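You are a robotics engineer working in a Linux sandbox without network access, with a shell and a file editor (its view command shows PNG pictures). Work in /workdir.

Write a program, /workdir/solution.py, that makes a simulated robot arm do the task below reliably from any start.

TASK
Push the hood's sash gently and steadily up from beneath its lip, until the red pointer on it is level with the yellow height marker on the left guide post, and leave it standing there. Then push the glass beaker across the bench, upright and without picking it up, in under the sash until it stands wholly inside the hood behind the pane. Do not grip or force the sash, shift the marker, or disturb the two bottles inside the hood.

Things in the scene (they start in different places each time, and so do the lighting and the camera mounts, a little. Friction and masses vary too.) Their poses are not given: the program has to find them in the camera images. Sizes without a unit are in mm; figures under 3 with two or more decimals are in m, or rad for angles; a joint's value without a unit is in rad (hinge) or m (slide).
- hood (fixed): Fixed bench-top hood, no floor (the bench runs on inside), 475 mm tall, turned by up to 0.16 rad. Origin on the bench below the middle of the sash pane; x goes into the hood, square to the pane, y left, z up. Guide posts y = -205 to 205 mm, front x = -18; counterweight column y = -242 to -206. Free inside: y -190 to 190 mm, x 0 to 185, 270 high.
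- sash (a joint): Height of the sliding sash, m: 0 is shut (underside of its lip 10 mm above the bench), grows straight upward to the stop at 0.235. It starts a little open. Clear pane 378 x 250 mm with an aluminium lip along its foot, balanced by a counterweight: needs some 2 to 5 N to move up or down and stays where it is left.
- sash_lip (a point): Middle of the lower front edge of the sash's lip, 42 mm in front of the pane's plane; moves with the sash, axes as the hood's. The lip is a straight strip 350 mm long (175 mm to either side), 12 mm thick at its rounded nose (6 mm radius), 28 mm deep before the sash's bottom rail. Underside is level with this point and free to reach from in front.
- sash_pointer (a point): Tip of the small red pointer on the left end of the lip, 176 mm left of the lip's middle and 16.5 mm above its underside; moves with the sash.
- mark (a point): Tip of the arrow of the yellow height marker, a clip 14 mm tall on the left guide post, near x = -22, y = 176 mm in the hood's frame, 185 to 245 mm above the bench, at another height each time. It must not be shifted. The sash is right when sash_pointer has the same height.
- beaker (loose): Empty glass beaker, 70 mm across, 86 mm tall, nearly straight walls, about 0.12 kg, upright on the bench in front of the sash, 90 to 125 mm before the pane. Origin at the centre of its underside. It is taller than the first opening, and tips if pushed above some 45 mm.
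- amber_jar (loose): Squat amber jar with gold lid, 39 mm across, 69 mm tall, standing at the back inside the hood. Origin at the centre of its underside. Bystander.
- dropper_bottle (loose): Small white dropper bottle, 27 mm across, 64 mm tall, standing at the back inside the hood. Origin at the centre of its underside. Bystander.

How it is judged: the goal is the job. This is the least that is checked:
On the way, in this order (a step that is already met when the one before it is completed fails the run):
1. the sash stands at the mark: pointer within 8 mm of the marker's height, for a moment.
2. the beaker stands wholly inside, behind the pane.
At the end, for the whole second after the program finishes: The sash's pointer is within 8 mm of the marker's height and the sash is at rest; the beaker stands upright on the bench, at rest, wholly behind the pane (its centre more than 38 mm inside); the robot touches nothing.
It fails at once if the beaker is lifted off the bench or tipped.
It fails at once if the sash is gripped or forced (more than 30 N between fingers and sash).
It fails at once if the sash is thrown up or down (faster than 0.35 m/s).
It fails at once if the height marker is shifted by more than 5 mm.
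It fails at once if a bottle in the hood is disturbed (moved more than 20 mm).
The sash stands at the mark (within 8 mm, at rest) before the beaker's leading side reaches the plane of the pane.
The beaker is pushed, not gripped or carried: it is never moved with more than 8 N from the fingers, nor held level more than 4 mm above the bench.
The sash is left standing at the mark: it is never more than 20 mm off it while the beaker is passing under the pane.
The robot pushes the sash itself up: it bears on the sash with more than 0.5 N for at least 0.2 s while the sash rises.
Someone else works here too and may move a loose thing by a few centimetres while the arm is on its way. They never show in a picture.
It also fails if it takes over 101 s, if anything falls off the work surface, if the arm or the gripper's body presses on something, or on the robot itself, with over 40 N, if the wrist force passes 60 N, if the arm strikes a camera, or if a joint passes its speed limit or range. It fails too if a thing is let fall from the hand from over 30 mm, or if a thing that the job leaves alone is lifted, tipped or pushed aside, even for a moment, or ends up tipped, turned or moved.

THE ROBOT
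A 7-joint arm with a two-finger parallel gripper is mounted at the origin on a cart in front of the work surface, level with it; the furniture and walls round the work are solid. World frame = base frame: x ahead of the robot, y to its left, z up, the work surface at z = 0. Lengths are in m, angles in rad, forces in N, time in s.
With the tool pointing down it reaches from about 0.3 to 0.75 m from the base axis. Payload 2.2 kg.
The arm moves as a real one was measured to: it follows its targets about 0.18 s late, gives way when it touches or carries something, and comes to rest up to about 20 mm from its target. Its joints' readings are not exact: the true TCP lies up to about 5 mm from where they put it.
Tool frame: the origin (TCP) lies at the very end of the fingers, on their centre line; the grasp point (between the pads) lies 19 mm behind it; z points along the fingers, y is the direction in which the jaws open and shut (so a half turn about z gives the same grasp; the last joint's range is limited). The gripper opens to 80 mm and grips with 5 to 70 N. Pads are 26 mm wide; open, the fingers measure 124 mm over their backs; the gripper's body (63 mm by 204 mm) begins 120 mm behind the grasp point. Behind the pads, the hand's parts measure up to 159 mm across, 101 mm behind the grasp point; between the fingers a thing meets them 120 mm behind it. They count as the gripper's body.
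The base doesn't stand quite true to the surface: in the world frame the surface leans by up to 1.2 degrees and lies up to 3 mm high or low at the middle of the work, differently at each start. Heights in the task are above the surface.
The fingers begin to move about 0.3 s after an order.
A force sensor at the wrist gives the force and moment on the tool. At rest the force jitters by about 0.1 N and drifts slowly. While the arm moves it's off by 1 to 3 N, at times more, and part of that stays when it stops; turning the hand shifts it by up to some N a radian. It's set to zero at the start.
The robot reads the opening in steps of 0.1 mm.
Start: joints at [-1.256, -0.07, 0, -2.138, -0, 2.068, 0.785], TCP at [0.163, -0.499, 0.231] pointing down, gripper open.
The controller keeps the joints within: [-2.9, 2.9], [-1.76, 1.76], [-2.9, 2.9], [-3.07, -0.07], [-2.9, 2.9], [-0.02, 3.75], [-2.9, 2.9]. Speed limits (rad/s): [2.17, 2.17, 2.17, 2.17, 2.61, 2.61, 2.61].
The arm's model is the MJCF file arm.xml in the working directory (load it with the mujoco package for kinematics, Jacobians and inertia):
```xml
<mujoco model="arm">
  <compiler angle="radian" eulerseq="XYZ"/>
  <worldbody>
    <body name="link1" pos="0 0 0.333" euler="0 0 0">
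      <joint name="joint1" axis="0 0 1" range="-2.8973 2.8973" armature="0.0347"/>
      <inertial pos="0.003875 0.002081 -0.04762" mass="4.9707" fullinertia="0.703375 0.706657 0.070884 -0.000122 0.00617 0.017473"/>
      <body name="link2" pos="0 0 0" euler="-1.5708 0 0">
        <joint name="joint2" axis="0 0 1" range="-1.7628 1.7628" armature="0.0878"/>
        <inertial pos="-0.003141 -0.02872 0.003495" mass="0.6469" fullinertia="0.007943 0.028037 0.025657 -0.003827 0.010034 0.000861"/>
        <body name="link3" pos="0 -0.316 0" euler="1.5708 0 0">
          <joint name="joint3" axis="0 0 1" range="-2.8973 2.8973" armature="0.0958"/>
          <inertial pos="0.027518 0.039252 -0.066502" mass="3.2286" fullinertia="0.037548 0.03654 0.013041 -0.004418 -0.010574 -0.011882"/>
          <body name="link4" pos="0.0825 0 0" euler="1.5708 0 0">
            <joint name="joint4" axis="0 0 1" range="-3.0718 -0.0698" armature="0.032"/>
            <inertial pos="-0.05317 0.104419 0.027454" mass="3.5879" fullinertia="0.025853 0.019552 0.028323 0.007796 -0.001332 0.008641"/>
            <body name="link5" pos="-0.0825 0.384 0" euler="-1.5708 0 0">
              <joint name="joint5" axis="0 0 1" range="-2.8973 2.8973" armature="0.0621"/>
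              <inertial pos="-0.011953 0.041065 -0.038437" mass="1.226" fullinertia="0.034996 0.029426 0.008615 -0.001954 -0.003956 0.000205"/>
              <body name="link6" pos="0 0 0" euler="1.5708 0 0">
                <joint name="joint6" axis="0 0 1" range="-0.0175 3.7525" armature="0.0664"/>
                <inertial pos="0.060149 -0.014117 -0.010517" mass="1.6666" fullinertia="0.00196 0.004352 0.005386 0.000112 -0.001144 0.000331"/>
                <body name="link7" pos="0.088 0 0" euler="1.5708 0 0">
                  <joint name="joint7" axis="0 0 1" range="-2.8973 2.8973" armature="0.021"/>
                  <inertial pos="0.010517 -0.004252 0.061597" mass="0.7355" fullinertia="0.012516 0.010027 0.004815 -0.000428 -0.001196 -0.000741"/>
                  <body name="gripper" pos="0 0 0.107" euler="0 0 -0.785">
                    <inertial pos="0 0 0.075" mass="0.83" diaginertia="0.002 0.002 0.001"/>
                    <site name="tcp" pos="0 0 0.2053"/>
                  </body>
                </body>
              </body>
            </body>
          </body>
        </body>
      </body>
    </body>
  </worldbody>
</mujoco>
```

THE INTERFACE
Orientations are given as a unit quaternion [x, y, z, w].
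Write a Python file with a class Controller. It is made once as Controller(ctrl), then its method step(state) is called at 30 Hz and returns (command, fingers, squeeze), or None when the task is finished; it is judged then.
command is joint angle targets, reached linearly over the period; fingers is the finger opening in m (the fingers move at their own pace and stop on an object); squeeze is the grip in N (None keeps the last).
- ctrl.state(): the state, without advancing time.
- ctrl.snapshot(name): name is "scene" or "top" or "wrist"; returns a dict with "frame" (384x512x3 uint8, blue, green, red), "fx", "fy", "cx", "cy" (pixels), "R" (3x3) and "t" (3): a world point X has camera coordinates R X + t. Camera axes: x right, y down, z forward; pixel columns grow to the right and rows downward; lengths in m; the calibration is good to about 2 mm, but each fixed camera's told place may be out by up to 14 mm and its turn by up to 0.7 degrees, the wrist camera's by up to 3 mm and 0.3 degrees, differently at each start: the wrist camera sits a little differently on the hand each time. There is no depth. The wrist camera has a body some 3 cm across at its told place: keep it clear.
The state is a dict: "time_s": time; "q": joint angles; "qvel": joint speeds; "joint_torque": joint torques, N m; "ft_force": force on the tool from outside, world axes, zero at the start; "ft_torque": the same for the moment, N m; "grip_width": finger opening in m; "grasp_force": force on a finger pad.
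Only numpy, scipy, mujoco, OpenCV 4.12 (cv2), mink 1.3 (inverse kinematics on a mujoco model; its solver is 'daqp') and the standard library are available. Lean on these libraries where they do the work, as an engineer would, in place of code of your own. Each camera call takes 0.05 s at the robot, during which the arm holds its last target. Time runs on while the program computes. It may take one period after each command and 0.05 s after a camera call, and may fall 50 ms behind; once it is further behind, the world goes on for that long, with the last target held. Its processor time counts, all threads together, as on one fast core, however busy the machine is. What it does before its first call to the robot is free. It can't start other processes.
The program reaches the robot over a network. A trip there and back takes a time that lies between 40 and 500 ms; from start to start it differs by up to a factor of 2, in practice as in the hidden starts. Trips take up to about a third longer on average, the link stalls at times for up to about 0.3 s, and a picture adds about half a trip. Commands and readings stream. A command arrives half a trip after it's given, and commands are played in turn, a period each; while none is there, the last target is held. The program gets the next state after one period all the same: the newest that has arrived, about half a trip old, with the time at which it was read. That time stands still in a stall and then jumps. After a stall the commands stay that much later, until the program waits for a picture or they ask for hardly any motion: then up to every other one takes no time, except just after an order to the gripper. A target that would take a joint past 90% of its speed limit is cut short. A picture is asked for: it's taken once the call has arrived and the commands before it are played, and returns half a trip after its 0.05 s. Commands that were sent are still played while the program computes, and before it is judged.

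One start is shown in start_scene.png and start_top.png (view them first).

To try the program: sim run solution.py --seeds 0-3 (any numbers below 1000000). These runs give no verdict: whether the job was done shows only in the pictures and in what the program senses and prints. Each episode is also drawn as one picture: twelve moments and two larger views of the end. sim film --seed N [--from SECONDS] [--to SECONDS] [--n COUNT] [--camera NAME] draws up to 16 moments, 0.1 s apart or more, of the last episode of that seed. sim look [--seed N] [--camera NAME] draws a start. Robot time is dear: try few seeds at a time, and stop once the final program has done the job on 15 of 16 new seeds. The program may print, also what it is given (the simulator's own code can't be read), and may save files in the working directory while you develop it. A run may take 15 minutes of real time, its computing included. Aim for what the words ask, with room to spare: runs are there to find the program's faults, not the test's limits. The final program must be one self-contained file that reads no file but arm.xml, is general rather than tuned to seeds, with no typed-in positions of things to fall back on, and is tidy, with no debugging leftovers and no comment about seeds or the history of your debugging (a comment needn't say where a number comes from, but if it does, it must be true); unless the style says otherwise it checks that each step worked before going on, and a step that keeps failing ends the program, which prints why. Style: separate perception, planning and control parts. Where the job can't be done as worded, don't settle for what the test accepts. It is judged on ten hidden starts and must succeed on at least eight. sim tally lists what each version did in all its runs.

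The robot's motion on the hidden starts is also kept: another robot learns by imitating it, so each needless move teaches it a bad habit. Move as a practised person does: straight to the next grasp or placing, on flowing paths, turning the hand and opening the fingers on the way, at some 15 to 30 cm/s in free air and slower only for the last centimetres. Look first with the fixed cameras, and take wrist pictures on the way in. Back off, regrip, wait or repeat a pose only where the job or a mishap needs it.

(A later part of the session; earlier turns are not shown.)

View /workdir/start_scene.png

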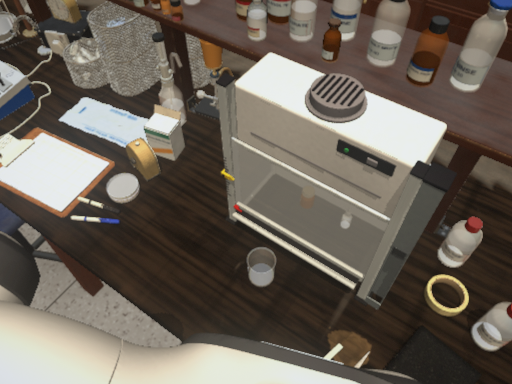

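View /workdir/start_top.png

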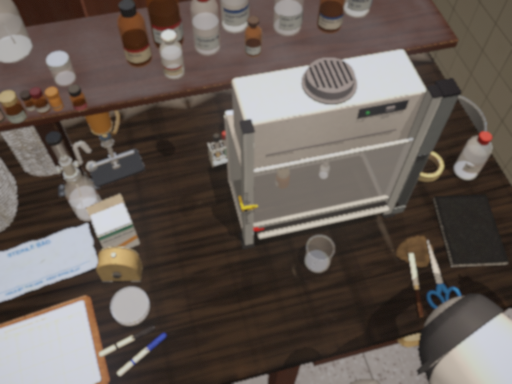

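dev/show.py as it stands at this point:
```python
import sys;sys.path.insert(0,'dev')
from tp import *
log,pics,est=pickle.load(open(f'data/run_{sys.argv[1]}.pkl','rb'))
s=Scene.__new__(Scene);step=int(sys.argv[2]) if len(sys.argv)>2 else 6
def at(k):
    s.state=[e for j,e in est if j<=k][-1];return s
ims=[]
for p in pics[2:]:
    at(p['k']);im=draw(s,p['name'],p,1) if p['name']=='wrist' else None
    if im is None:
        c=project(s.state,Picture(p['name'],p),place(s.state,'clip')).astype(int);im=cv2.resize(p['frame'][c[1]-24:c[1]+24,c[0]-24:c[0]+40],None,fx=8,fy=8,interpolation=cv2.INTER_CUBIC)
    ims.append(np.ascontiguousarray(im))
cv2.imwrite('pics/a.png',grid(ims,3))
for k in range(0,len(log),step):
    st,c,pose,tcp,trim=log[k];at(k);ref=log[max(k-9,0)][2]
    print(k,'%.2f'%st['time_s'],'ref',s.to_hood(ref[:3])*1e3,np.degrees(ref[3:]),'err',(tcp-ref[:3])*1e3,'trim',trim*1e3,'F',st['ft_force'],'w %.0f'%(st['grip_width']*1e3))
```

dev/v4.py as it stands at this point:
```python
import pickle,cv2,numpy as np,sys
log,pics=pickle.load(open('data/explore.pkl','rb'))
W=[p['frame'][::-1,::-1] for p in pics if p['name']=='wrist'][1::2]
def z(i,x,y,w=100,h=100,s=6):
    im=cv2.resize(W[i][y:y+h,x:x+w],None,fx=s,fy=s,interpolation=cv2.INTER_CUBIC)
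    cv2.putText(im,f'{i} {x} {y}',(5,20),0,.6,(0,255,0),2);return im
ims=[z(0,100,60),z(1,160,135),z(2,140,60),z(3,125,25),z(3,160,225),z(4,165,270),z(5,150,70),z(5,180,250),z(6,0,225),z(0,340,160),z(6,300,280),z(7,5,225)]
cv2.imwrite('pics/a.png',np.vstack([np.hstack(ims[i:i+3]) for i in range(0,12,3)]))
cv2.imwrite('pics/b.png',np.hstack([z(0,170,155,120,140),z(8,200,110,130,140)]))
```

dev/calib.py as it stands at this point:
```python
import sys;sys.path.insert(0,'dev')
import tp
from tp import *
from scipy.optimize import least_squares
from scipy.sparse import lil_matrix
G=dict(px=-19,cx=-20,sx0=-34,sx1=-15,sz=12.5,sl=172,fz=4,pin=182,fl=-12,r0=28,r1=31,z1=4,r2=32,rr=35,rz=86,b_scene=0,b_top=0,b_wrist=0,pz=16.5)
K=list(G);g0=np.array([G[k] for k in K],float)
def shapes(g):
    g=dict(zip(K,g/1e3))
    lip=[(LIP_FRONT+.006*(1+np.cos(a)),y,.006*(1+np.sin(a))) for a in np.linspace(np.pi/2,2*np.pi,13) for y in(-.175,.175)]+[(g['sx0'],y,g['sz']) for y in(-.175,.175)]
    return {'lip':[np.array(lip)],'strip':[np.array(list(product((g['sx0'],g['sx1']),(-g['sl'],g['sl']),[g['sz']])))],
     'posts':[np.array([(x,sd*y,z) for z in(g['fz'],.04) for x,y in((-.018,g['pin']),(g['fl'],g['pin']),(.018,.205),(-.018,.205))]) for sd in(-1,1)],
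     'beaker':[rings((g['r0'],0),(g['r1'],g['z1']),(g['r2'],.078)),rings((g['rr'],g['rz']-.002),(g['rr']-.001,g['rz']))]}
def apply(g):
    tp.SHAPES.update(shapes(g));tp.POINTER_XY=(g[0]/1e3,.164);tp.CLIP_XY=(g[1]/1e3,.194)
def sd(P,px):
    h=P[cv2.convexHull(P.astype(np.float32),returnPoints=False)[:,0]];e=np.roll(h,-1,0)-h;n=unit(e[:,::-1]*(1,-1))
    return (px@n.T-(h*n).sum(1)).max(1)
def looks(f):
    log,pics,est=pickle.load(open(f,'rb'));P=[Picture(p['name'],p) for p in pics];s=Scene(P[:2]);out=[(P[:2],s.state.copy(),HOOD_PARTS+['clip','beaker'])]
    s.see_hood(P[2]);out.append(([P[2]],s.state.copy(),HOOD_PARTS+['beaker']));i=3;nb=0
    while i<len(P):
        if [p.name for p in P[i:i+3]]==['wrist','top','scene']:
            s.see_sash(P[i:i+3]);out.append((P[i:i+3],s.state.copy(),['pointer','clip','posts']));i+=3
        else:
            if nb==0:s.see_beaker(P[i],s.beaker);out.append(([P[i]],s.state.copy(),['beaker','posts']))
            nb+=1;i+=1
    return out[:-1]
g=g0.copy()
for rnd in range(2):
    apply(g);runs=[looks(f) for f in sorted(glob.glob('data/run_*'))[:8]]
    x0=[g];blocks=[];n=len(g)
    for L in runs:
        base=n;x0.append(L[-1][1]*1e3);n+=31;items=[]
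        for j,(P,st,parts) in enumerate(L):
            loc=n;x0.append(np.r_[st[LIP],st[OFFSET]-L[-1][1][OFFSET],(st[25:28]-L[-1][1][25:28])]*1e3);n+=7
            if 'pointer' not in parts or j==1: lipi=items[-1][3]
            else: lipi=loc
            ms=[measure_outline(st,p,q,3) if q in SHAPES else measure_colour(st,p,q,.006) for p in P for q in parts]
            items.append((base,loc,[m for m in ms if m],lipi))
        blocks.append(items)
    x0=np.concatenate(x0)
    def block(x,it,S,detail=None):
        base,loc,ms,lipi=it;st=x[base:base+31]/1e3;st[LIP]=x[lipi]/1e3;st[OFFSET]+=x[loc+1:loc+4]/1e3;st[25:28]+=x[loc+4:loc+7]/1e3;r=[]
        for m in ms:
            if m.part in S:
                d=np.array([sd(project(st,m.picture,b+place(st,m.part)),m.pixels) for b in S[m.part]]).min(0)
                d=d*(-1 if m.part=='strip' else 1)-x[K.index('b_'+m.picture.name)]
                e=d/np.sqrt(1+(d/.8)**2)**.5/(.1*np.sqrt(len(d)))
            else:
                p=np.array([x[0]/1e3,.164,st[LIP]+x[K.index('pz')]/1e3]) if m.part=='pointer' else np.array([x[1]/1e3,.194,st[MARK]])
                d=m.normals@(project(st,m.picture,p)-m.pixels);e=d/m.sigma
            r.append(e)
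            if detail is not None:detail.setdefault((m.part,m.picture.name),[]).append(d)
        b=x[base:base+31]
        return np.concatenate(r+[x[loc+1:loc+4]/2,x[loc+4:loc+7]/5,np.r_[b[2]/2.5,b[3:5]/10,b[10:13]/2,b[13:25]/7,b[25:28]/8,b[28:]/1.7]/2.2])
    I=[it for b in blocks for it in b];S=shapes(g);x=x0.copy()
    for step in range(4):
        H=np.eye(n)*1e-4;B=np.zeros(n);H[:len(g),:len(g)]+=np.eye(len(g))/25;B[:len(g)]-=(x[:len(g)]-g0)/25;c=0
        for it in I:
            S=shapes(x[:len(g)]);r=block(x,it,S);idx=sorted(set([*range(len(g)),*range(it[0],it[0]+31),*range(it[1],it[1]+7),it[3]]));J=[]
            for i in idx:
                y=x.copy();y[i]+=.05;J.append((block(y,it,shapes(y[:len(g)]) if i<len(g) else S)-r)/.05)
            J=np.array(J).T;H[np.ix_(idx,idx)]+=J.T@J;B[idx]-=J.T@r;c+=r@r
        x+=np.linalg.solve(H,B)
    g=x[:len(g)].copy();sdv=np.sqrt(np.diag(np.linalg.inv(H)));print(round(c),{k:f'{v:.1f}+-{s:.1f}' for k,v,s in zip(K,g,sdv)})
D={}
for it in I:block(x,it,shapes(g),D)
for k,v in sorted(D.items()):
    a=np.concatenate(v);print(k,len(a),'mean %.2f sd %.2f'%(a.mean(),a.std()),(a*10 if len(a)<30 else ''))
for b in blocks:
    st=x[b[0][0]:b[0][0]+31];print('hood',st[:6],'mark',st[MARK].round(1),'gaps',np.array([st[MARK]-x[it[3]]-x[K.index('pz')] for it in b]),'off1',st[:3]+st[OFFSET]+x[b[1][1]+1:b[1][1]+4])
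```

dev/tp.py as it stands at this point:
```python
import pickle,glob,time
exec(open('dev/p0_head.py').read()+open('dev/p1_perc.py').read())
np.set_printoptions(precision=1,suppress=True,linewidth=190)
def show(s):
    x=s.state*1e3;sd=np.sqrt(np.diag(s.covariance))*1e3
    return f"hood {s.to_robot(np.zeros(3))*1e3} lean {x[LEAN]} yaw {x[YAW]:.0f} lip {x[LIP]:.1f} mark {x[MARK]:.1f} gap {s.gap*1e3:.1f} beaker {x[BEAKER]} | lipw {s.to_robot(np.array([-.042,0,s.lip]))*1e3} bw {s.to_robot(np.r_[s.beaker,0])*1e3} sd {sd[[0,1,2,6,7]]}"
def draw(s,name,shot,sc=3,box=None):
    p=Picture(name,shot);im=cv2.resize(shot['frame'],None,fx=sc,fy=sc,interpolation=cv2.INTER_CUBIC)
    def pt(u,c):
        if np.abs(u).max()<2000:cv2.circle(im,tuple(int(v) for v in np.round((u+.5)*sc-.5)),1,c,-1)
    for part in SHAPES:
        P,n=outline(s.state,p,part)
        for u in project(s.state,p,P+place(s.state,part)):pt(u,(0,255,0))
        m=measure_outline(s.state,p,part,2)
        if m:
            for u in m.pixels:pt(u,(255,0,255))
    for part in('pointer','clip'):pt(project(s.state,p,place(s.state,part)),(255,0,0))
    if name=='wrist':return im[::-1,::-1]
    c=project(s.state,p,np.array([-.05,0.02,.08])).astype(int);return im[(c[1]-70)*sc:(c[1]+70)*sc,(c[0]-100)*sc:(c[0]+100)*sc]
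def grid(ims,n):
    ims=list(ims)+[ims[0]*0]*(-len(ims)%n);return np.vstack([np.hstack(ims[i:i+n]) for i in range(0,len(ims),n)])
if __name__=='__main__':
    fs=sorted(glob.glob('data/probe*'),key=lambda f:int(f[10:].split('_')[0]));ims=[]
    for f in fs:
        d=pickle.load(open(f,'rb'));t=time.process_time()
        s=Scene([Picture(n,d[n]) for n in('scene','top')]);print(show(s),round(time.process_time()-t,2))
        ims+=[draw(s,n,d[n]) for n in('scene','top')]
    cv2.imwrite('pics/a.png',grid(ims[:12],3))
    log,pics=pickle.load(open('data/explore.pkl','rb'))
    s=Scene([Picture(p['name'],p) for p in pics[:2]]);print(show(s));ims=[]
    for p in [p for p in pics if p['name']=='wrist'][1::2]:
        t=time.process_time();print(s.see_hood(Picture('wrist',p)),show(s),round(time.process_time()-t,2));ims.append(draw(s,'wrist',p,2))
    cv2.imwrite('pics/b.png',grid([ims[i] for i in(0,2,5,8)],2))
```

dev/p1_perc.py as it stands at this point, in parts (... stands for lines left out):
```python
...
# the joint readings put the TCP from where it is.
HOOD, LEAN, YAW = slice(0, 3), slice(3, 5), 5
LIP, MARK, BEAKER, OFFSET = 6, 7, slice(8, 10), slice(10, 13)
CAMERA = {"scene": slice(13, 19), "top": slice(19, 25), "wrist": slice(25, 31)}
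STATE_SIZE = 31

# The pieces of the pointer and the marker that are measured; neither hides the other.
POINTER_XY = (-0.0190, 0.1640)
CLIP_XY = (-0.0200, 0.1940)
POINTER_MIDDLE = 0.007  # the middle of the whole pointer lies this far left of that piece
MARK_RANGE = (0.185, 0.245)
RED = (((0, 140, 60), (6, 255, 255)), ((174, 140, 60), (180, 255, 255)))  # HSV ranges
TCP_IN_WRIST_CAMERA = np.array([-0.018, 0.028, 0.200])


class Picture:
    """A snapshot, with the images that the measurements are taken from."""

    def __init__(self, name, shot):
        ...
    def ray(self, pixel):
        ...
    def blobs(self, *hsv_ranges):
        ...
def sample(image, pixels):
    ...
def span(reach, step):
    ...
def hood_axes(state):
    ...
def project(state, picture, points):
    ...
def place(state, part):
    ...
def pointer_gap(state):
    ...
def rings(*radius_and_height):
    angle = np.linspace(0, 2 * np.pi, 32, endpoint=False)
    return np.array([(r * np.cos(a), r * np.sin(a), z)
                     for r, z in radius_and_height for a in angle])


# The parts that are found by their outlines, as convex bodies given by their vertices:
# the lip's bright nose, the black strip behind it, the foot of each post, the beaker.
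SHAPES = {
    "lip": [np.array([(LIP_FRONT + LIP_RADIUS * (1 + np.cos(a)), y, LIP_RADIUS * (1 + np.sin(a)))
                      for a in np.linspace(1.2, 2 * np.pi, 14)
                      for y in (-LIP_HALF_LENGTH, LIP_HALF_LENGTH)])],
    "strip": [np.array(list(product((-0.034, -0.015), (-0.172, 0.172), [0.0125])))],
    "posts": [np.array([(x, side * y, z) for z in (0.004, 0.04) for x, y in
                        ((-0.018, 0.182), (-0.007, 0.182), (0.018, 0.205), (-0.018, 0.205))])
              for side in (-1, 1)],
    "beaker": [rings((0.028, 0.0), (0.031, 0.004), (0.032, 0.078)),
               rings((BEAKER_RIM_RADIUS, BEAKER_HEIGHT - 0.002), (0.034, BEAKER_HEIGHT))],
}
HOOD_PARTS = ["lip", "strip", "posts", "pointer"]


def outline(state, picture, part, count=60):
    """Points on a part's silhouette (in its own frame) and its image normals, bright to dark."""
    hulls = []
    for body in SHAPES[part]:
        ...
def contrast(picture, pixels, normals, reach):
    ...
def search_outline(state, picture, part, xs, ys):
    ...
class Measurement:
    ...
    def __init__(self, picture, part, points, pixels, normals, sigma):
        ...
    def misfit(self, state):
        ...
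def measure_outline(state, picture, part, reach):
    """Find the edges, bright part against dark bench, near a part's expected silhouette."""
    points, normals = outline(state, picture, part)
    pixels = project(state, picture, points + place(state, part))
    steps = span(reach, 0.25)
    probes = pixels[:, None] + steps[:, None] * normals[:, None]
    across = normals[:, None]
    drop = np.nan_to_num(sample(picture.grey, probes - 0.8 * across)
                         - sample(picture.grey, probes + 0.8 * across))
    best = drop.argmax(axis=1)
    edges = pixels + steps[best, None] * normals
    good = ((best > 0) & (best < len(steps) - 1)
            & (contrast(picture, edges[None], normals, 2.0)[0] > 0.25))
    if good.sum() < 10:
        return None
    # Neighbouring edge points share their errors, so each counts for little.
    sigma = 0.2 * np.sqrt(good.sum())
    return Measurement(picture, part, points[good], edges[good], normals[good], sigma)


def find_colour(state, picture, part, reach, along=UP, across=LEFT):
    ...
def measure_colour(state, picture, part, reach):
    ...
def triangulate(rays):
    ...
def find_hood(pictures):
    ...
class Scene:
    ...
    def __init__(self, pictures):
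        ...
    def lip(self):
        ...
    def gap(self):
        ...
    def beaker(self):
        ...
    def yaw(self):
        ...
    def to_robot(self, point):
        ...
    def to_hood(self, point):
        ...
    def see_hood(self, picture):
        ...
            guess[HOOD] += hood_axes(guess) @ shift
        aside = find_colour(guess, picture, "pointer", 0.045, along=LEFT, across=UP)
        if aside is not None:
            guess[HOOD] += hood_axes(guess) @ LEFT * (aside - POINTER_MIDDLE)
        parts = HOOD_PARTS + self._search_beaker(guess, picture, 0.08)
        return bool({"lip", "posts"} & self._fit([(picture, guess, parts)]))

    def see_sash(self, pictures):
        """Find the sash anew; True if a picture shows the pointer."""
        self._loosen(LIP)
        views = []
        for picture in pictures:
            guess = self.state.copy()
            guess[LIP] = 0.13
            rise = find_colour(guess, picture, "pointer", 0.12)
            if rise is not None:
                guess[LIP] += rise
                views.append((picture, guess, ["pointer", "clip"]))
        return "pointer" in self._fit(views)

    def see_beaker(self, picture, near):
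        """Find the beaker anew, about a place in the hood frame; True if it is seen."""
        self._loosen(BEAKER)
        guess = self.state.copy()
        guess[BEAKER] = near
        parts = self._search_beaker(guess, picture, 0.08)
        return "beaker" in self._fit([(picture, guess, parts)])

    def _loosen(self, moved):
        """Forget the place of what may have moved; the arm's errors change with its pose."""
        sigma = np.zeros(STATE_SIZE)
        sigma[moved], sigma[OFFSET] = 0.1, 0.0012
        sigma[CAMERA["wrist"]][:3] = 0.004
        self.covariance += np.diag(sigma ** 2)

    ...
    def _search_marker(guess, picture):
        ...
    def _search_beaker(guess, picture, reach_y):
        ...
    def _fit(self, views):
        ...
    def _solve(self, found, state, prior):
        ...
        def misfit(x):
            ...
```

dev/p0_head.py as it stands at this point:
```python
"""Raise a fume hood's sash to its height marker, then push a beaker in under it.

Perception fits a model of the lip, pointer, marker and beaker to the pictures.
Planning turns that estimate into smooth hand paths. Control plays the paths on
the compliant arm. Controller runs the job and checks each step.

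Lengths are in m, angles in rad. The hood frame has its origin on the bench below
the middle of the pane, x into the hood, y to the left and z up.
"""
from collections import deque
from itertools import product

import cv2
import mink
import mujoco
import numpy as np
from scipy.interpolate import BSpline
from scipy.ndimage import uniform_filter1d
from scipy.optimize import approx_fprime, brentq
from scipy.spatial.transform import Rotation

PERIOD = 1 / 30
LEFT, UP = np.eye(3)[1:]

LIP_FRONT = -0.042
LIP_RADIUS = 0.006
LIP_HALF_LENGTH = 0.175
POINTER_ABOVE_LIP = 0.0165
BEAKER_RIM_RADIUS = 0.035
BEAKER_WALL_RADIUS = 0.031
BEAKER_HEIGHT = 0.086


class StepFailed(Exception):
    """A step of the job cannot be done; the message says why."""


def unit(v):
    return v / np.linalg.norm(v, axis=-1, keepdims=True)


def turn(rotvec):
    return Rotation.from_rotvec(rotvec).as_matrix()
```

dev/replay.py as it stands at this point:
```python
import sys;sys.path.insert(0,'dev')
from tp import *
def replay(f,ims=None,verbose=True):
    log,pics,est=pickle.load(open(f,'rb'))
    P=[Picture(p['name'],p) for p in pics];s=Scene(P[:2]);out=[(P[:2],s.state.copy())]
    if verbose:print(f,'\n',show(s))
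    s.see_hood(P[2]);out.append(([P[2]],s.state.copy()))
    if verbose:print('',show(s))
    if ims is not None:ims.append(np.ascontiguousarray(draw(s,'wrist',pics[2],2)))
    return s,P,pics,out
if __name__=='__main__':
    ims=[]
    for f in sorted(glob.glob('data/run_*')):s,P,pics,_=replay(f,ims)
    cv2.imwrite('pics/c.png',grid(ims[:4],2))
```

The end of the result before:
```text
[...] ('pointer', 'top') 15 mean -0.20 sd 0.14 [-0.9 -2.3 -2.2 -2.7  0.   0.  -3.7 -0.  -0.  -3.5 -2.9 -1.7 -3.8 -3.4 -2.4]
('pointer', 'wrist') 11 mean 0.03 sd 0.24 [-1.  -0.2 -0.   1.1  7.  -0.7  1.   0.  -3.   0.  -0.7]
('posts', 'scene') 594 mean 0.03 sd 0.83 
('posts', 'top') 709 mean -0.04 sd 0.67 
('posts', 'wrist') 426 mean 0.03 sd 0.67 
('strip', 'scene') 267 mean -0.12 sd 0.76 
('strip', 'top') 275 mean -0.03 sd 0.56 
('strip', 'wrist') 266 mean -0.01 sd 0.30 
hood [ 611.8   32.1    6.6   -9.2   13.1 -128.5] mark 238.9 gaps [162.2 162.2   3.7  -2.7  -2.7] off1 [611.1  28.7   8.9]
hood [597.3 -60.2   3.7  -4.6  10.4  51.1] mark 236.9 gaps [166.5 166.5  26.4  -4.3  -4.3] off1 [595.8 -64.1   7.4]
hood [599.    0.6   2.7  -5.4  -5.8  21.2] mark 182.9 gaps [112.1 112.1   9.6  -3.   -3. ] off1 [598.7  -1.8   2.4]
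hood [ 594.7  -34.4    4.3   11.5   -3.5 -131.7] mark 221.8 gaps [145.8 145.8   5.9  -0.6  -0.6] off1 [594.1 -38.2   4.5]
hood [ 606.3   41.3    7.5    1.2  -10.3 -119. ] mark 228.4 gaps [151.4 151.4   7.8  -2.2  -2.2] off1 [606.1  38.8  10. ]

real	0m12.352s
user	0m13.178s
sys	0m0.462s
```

```bash
cd /workdir; sed -i 's/^G=dict.*/G=dict(px=-22,cx=-22,sx0=-33,sx1=-14,sz=12,sl=174,fz=3,pin=183,fl=-12,r0=28,r1=32,z1=5,r2=32.5,rr=35,rz=86,b_scene=0,b_top=0,b_wrist=0,pz=16.5)\nSG=np.array([.05 if k in("rz","rr","pz") else .5 if k=="sz" else 3 for k in G])/; s|np.eye(len(g))/25|np.diag(1/SG**2)|; s|-g0)/25|-g0)/SG**2|' dev/calib.py; python dev/calib.py; python dev/show.py 58760 1000 >/dev/null; cp pics/a.png pics/b.png;python dev/show.py 90921 1000 > /dev/null; python -c "
import cv2,numpy as np
a=cv2.imread('pics/a.png');b=cv2.imread('pics/b.png');cv2.imwrite('pics/a.png',np.vstack([a[:768],b[:768]]))"
```

View /workdir/pics/a.png

```text
2072 {'px': '-22.1+-0.2', 'cx': '-21.5+-0.5', 'sx0': '-30.3+-0.3', 'sx1': '-11.9+-0.2', 'sz': '10.0+-0.2', 'sl': '174.1+-0.3', 'fz': '2.4+-0.3', 'pin': '183.4+-0.1', 'fl': '-12.5+-0.2', 'r0': '26.2+-0.2', 'r1': '32.0+-0.1', 'z1': '6.7+-0.2', 'r2': '32.6+-0.1', 'rr': '34.9+-0.0', 'rz': '86.0+-0.0', 'b_scene': '0.2+-0.0', 'b_top': '0.5+-0.0', 'b_wrist': '0.3+-0.1', 'pz': '16.5+-0.0'}
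1886 {'px': '-22.1+-0.2', 'cx': '-21.6+-0.5', 'sx0': '-30.3+-0.3', 'sx1': '-12.1+-0.2', 'sz': '10.0+-0.2', 'sl': '174.0+-0.3', 'fz': '2.8+-0.3', 'pin': '183.4+-0.1', 'fl': '-12.6+-0.2', 'r0': '26.1+-0.2', 'r1': '32.0+-0.1', 'z1': '7.1+-0.2', 'r2': '32.5+-0.1', 'rr': '34.9+-0.0', 'rz': '86.0+-0.0', 'b_scene': '0.2+-0.0', 'b_top': '0.5+-0.0', 'b_wrist': '0.2+-0.1', 'pz': '16.5+-0.0'}
('beaker', 'scene') 331 mean -0.11 sd 0.26 
('beaker', 'top') 326 mean -0.00 sd 0.29 
('beaker', 'wrist') 643 mean -0.02 sd 0.61 
('clip', 'scene') 14 mean -0.15 sd 0.37 [-0.5 -3.3 -3.4 -1.8 -0.9 -5.1 -5.5 10.9 -1.7 -1.8 -1.9 -2.6 -2.  -1.5]
('clip', 'top') 15 mean 0.13 sd 0.09 [ 3.4  1.3  1.3  0.6  1.2  1.2  0.5 -0.2 -0.6  2.1  2.   2.   1.6  1.7  1.8]
('clip', 'wrist') 2 mean -0.03 sd 0.05 [-0.8  0.2]
('lip', 'scene') 300 mean -0.22 sd 0.47 
('lip', 'top') 281 mean -0.08 sd 0.41 
('lip', 'wrist') 217 mean -0.00 sd 0.22 
('pointer', 'scene') 11 mean 0.25 sd 0.13 [3.2 3.1 2.9 1.  0.3 1.2 1.6 2.1 3.9 3.9 4.6]
('pointer', 'top') 15 mean -0.19 sd 0.13 [-1.  -2.1 -2.1 -3.1  0.   0.  -2.5  0.   0.  -3.6 -3.1 -1.4 -3.7 -3.2 -2.5]
('pointer', 'wrist') 11 mean 0.05 sd 0.15 [-0.4 -0.2 -0.1  2.4  4.   0.9  0.8 -0.2 -1.4 -0.  -0.6]
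('posts', 'scene') 599 mean 0.10 sd 0.80 
('posts', 'top') 699 mean -0.02 sd 0.65 
('posts', 'wrist') 482 mean -0.02 sd 0.40 
('strip', 'scene') 272 mean -0.30 sd 0.78 
('strip', 'top') 275 mean -0.15 sd 0.59 
('strip', 'wrist') 277 mean 0.07 sd 0.32 
hood [ 608.4   33.3    4.3   -5.4   14.2 -126. ] mark 244.2 gaps [161.4 161.4   3.8  -2.5  -2.5] off1 [608.5  29.5   4.6]
hood [596.  -61.    1.1  -5.2   9.3  50.4] mark 243.3 gaps [166.2 166.2  26.4  -4.2  -4.2] off1 [595.4 -64.7   2. ]
hood [592.9  -2.3   1.8  -7.7  -7.9  18.4] mark 189.2 gaps [112.8 112.8  10.1  -2.5  -2.5] off1 [590.8  -7.1   1.7]
hood [ 592.9  -35.3    1.9   15.6   -2.7 -130.7] mark 226.9 gaps [144.9 144.9   5.9  -0.6  -0.6] off1 [592.8 -38.    0.1]
hood [ 603.7   41.3    5.3    1.1   -7.6 -120.1] mark 233.8 gaps [150.7 150.7   7.8  -2.2  -2.2] off1 [603.5  39.5   6.4]
```

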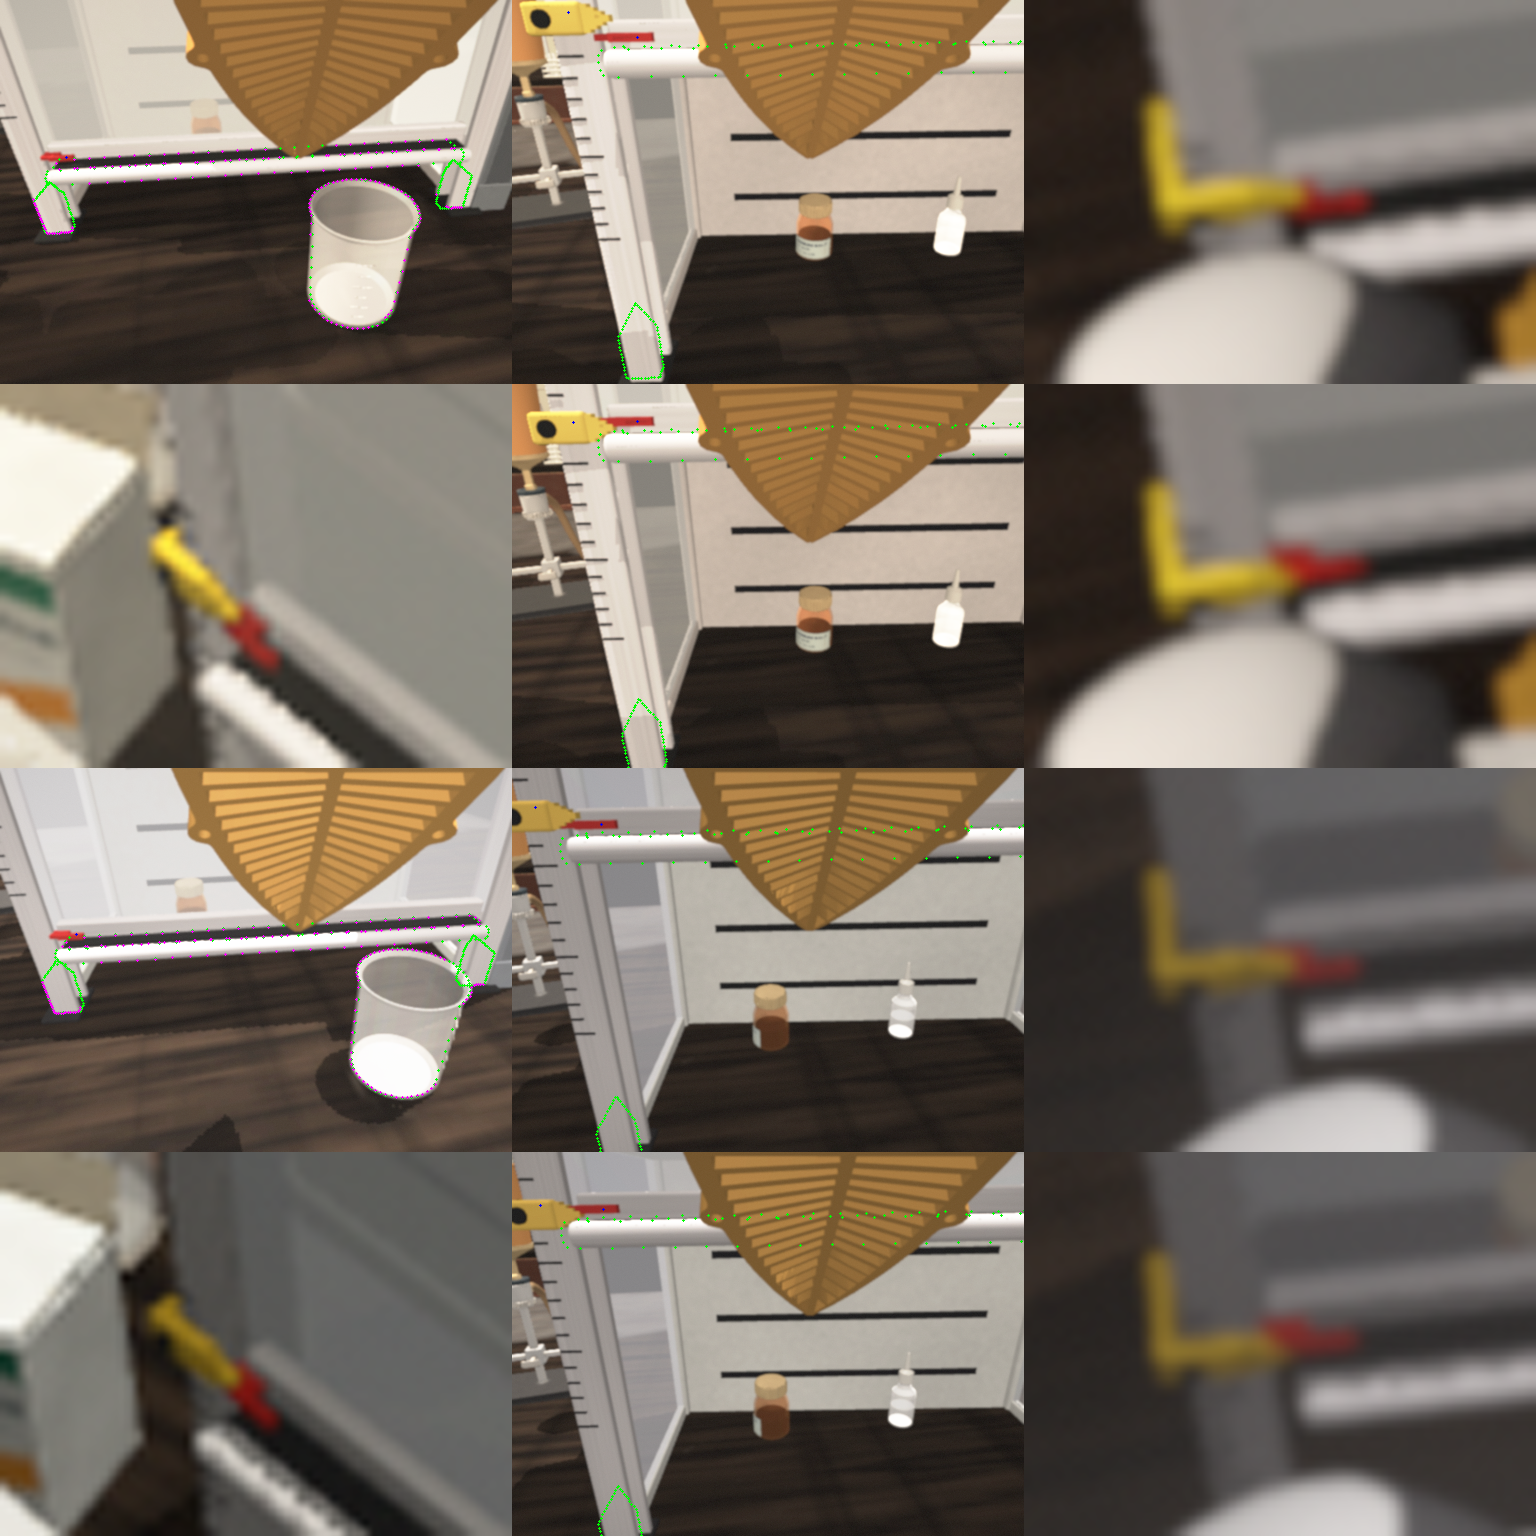

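```bash
cd /workdir; python - <<'E'
s=open('dev/p1_perc.py').read()
s=s.replace("POINTER_XY = (-0.0190, 0.1640)","POINTER_XY = (-0.0221, 0.164)").replace("CLIP_XY = (-0.0200, 0.1940)","CLIP_XY = (-0.0216, 0.194)")
a=s.index('SHAPES = {');b=s.index('HOOD_PARTS =')
s=s[:a]+'''SHAPES = {
    "lip": [np.array([(LIP_FRONT + LIP_RADIUS * (1 + np.cos(a)), y, LIP_RADIUS * (1 + np.sin(a)))
                      for a in np.linspace(0.6, 2 * np.pi, 15)
                      for y in (-LIP_HALF_LENGTH, LIP_HALF_LENGTH)])],
    "strip": [np.array(list(product((-0.0303, -0.012), (-0.174, 0.174), [0.010])))],
    "posts": [np.array([(x, side * y, z) for z in (0.003, 0.04) for x, y in
                        ((-0.018, 0.1834), (-0.0126, 0.1834), (0.018, 0.205), (-0.018, 0.205))])
              for side in (-1, 1)],
    "beaker": [rings((0.026, 0.0), (0.032, 0.007), (0.0325, 0.078)),
               rings((0.035, BEAKER_HEIGHT - 0.002), (0.034, BEAKER_HEIGHT))],
}
'''+s[b:]
s=s.replace('TCP_IN_WRIST_CAMERA = ','BLOOM = {"scene": 0.2, "top": 0.5, "wrist": 0.2}  # pixels by which bright parts spill over\nTCP_IN_WRIST_CAMERA = ')
s=s.replace("    return Measurement(picture, part, points[good], edges[good], normals[good], sigma)","    edges -= BLOOM[picture.name] * normals\n    return Measurement(picture, part, points[good], edges[good], normals[good], sigma)")
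a=s.index('    def see_sash');b=s.index('    def _loosen')
s=s[:a]+'''    def see_sash(self, picture):
        """Find the sash anew; True if the picture shows both the pointer and the marker."""
        self._loosen(LIP)
        guess = self.state.copy()
        guess[LIP] = 0.13
        rise = find_colour(guess, picture, "pointer", 0.12)
        if rise is None:
            return False
        guess[LIP] += rise
        return {"pointer", "clip"} <= self._fit([(picture, guess, ["pointer", "clip"])])

    def see_beaker(self, picture, near):
        """Find the beaker anew, about a place in the hood frame; True if it is seen upright."""
        self._loosen(BEAKER)
        guess = self.state.copy()
        guess[BEAKER] = near
        parts = self._search_beaker(guess, picture, 0.08)
        return bool(parts) and "beaker" in self._fit([(picture, guess, parts + ["posts"])])

'''+s[b:]
open('dev/p1_perc.py','w').write(s)
h=open('dev/p0_head.py').read()
h=h.replace("BEAKER_RIM_RADIUS = 0.035\nBEAKER_WALL_RADIUS = 0.031\n","")
open('dev/p0_head.py','w').write(h)
E
cat > dev/replay.py <<'E'
import sys;sys.path.insert(0,'dev')
from tp import *
import copy,tp
so=tp.search_outline
def so2(st,p,part,xs,ys):
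    r=so(st,p,part,xs,ys);SC.append((p.name,part,round(float(r[1]),2)));return r
tp.search_outline=so2;SC=[]
ims=[]
for f in (sorted(glob.glob('data/run_*')) if len(sys.argv)<2 else [f'data/run_{k}.pkl' for k in sys.argv[1:]]):
    log,pics,est=pickle.load(open(f,'rb'))
    P=[Picture(p['name'],p) for p in pics];s=Scene(P[:2]);print(f,'\n',show(s),SC[-4:][1::2],max(c[2] for c in SC if c[1]=='lip'));SC.clear()
    s.see_hood(P[2]);print('',show(s),SC[::2]);SC.clear();ims.append(np.ascontiguousarray(draw(s,'wrist',pics[2],2)))
    for p,raw in zip(P[3:],pics[3:]):
        pose=s.to_hood(log[raw['k']][2][:3])
        if p.name!='wrist' or (-.04<pose[0]<-.01):
            t=copy.deepcopy(s);ok=t.see_sash(p);print('   ',raw['k'],p.name,ok,'gap %.1f'%(t.gap*1e3),'contact',(t.to_hood(log[raw['k']][3])-(0,0,t.lip))*1e3 if ok else '')
        elif pose[2]>.05:
            ok=s.see_beaker(p,s.beaker if pose[2]>.12 else (.06,pose[1]));print('   ',raw['k'],'beaker',ok,s.beaker*1e3,s.to_robot(np.zeros(3))*1e3,SC[-1]);SC.clear()
cv2.imwrite('pics/c.png',grid(ims[-6:],2))
E
python dev/replay.py; python dev/tp.py | head -12
```

```text
data/run_58760.pkl 
 hood [613.3  28.6   2.7] lean [2.4 7.3] yaw -129 lip 67.3 mark 247.0 gap 163.2 beaker [-111.4  -77.7] | lipw [572.1  33.9  70.3] bw [492.8 -34.1   3.4] sd [7.6 7.6 2.3 1.8 3.6] [('scene', 'beaker', 0.84), ('top', 'beaker', 0.62)] 0.93
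 hood [610.3  28.2   4.2] lean [-3.5 10.2] yaw -127 lip 66.6 mark 246.2 gap 163.1 beaker [-110.7  -77.9] | lipw [569.3  33.8  71.2] bw [490.6 -35.    5.7] sd [2.9 3.1 1.9 0.4 2.1] [('wrist', 'lip', 0.5), ('wrist', 'beaker', 0.73)]
    244 wrist False gap 7.6 contact 
    244 top True gap 6.0 contact [-24.2  61.9 -25.4]
    244 scene True gap 1.4 contact [-24.2  61.9 -29.7]
    264 wrist False gap 1.0 contact 
    264 top True gap -0.4 contact [-24.4  62.3 -25.1]
    264 scene True gap -4.9 contact [-24.4  62.4 -29.3]
    306 beaker True [-111.2  -76.7] [607.8  25.9   3.8] ('wrist', 'beaker', 0.91)
    467 beaker True [ 62.5 -74.6] [607.5  26.3   3.7] ('wrist', 'beaker', 0.46)
    467 beaker True [ 62.7 -74.7] [607.2  26.7   3.8] ('wrist', 'beaker', 0.45)
    467 top True gap -0.2 contact [ -55.6  -73.5 -125.9]
    467 scene True gap -4.9 contact [ -55.6  -73.5 -130.3]
data/run_73715.pkl 
 hood [584.  -65.6   0.3] lean [-2.1 -1.3] yaw 47 lip 63.9 mark 249.1 gap 168.7 beaker [-95.7  67.3] | lipw [542.  -67.4  64.2] bw [485.3  -2.8   0.1] sd [7.4 7.5 2.3 1.9 3.7] [('scene', 'beaker', 0.84), ('top', 'beaker', 0.71)] 0.81
 hood [593.1 -63.8   1.3] lean [-5.6  8.5] yaw 49 lip 61.0 mark 243.4 gap 165.8 beaker [-96.   65.6] | lipw [551.7 -65.5  62.7] bw [494.   -3.1   1.8] sd [3.  3.1 1.9 0.5 2.3] [('wrist', 'lip', 0.64), ('wrist', 'beaker', 0.65)]
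    223 wrist False gap 165.8 contact 
    223 top True gap 26.8 contact [-37.3 -77.6 -16. ]
    223 scene False gap 165.8 contact 
    258 wrist False gap 165.8 contact 
    258 top True gap -3.7 contact [-33.1 -78.7 -20.2]
    258 scene False gap 165.8 contact 
    300 beaker True [-95.3  67.2] [594.5 -64.9   0.1] ('wrist', 'beaker', 0.94)
    454 beaker True [52.9 65. ] [594.7 -63.9   1. ] ('wrist', 'beaker', 0.42)
    454 beaker True [52.9 64.8] [595.  -63.7   0.9] ('wrist', 'beaker', 0.43)
    454 top True gap -3.7 contact [ -68.1   69.5 -130.3]
    454 scene True gap -5.1 contact [ -68.2   69.5 -131.3]
data/run_81007.pkl 
 hood [596.  -16.7   0.5] lean [-4.   1.1] yaw 15 lip 59.4 mark 185.7 gap 109.8 beaker [-123.8   98. ] | lipw [554.  -17.1  59.9] bw [470.7  79.3   0.2] sd [7.6 7.6 2.3 1.7 2.8] [('scene', 'beaker', 0.98), ('top', 'beaker', 0.66)] 0.93
 hood [596.5   0.9   0.1] lean [-11.5   5.4] yaw 11 lip 58.9 mark 184.6 gap 109.2 beaker [-129.7   87.6] | lipw [554.8   1.1  59.2] bw [465.8  87.   -0.1] sd [2.9 3.1 1.9 0.4 1.6] [('wrist', 'lip', 0.77), ('wrist', 'beaker', 0.92)]
    196 wrist False gap 109.2 contact 
    196 top True gap 9.7 contact [-36.4 -51.1 -18.1]
    196 scene False gap 109.2 contact 
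    220 wrist False gap 109.2 contact 
    220 top True gap -2.7 contact [-36.7 -51.2 -18.1]
    220 scene False gap 109.2 contact 
    266 beaker True [-127.3   93. ] [596.7  -1.5   0.8] ('wrist', 'beaker', 0.89)
    435 beaker True [61.5 99. ] [595.1  -3.    1.3] ('wrist', 'beaker', 0.45)
    435 beaker True [60.3 99.8] [593.4  -3.2   2.5] ('wrist', 'beaker', 0.46)
    435 top True gap -2.6 contact [-62.3  97.9 -70.7]
    435 scene True gap -3.2 contact [-62.3  97.9 -71.2]
data/run_81319.pkl 
 hood [588.2 -36.7   1. ] lean [ 5.6 -3.3] yaw -138 lip 68.7 mark 231.7 gap 146.5 beaker [-118.2  -89.6] | lipw [546.4 -31.3  69.6] bw [ 458.8 -109.2    0.2] sd [7.4 7.5 2.3 1.8 3.4] [('scene', 'beaker', 0.91), ('top', 'beaker', 0.75)] 0.93
 hood [594.1 -40.8  -0. ] lean [ 6.4 -0.7] yaw -136 lip 65.9 mark 228.0 gap 145.6 beaker [-118.9  -89.5] | lipw [552.4 -35.6  65.9] bw [ 464.1 -113.4   -0.6] sd [2.9 3.2 1.9 0.5 2. ] [('wrist', 'lip', 0.73), ('wrist', 'beaker', 0.87)]
    216 wrist True gap 5.9 contact [-32.8  54.4 -21.9]
    216 top True gap 8.1 contact [-33.3  54.2 -18. ]
    216 scene True gap 5.4 contact [-33.3  54.3 -20.1]
    236 wrist True gap -0.6 contact [-32.7  54.3 -22.2]
    236 top True gap 1.0 contact [-33.1  54.1 -19. ]
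    236 scene True gap -1.3 contact [-33.2  54.1 -20.6]
    293 beaker True [-119.5  -88.3] [592.3 -42.9  -0.8] ('wrist', 'beaker', 0.86)
    475 beaker True [ 60.4 -88.2] [592.9 -41.2   0.1] ('wrist', 'beaker', 0.45)
    475 beaker True [ 60.2 -88.2] [592.5 -41.    0.4] ('wrist', 'beaker', 0.42)
    475 top True gap 1.2 contact [ -56.7  -88.4 -113.3]
    475 scene True gap -1.2 contact [ -56.8  -88.4 -115.2]
data/run_90921.pkl 
 hood [601.4  27.5   1.1] lean [-3.2  2.1] yaw -130 lip 66.0 mark 231.8 gap 149.3 beaker [-119.5  -56.6] | lipw [559.9  33.2  67.2] bw [475.5 -13.    1.5] sd [7.5 7.6 2.3 1.7 3.2] [('scene', 'beaker', 0.87), ('top', 'beaker', 0.76)] 0.8
 hood [607.5  34.9   5.3] lean [-5.4 -1.4] yaw -125 lip 66.7 mark 232.9 gap 149.8 beaker [-120.5  -56.4] | lipw [565.8  40.5  71.9] bw [480.9  -6.    5.3] sd [3.1 3.2 1.9 0.4 1.9] [('wrist', 'lip', 0.67), ('wrist', 'beaker', 0.78)]
    240 wrist False gap 4.4 contact 
    240 top True gap 10.0 contact [-21.5  83.4 -25.7]
    240 scene True gap 5.7 contact [-21.5  83.4 -29.8]
    268 wrist False gap -6.2 contact 
    268 top True gap -0.3 contact [-21.5  83.5 -25.4]
    268 scene True gap -4.5 contact [-21.5  83.5 -29.6]
    311 beaker True [-119.9  -54.8] [604.4  32.6   5.4] ('wrist', 'beaker', 0.95)
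    479 beaker True [ 66.3 -52.1] [604.2  33.5   5.3] ('wrist', 'beaker', 0.53)
    479 beaker True [ 66.1 -52.2] [604.   33.7   5.4] ('wrist', 'beaker', 0.51)
    479 top True gap -0.3 contact [ -45.3  -53.5 -118.3]
    479 scene True gap -4.7 contact [ -45.3  -53.5 -122.5]
hood [599.9 106.2   0.1] lean [5.9 4.1] yaw 145 lip 57.8 mark 212.8 gap 138.4 beaker [-95.8 -18.2] | lipw [558.6  99.8  58.1] bw [507.7  74.4   0.3] sd [7.4 7.5 2.3 1.6 3.2] 0.16
hood [588.2 -36.7   1. ] lean [ 5.6 -3.3] yaw -138 lip 68.7 mark 231.7 gap 146.5 beaker [-118.2  -89.6] | lipw [546.4 -31.3  69.6] bw [ 458.8 -109.2    0.2] sd [7.4 7.5 2.3 1.8 3.4] 0.14
hood [586.6 -58.7  -0.2] lean [-2.  -9.9] yaw 29 lip 51.4 mark 208.2 gap 140.4 beaker [-109.9  -67.7] | lipw [544.1 -59.9  50.7] bw [ 478.7 -129.6   -1.1] sd [7.4 7.5 2.3 1.7 3.3] 0.14
hood [598.  -56.5   1.7] lean [4.3 3.9] yaw -165 lip 74.6 mark 243.5 gap 152.4 beaker [-103.7   46.1] | lipw [556.8 -49.9  76.5] bw [503.2   6.    2.3] sd [7.4 7.5 2.3 1.8 3.3] 0.15
hood [607.6  63.7   0. ] lean [ 3.5 -5.1] yaw -74 lip 53.2 mark 212.3 gap 142.7 beaker [-110.9  -91.3] | lipw [565.5  66.6  53. ] bw [490.3 -19.1  -0.9] sd [7.5 7.5 2.3 1.7 3.3] 0.15
hood [603.3 -30.6   1.6] lean [2.4 5.1] yaw -32 lip 78.9 mark 225.3 gap 129.8 beaker [-101.6  -34. ] | lipw [561.8 -29.4  80.8] bw [500.7 -61.3   2.1] sd [7.5 7.6 2.3 2.  3.4] 0.15
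hood [602.1   3.    0.7] lean [-0.3  2.8] yaw -135 lip 67.9 mark 209.7 gap 125.3 beaker [-97.1 -63.8] | lipw [560.7   8.7  68.7] bw [497.3 -47.2   1. ] sd [7.4 7.5 2.3 1.9 3.3] 0.15
hood [595.1  87.3   0.8] lean [ 6.6 -6. ] yaw -94 lip 57.5 mark 235.7 gap 161.7 beaker [-126.4   62. ] | lipw [553.   90.9  58.1] bw [475.2 161.    0.6] sd [7.5 7.5 2.4 1.6 3.2] 0.14
hood [601.7 102.9   0.7] lean [-4.6 -0.4] yaw 92 lip 75.8 mark 212.9 gap 120.5 beaker [-110.2  -25.7] | lipw [559.8  99.4  76.6] bw [494.3  67.1   0.9] sd [7.5 7.6 2.3 1.8 3.1] 0.14
hood [609.7 -61.2   1.4] lean [ 3.9 -0.3] yaw -120 lip 67.4 mark 198.3 gap 114.4 beaker [-100.    68.1] | lipw [568.  -56.5  68.8] bw [518.6  18.4   1.7] sd [7.5 7.6 2.3 1.8 3.1] 0.14
hood [574.5  -0.8  -0.2] lean [-3.4  2. ] yaw -145 lip 53.0 mark 236.8 gap 167.3 beaker [-123.2  -73.6] | lipw [533.1   5.5  52.9] bw [442.  -55.8   0.3] sd [7.4 7.5 2.3 1.6 3.3] 0.15
hood [611.2 -41.2   1.3] lean [-0.3  7.1] yaw 87 lip 70.5 mark 240.7 gap 153.7 beaker [-94.8  84.3] | lipw [569.9 -44.8  72.1] bw [509.5  34.6   2. ] sd [7.4 7.5 2.3 1.8 3.3] 0.15
```

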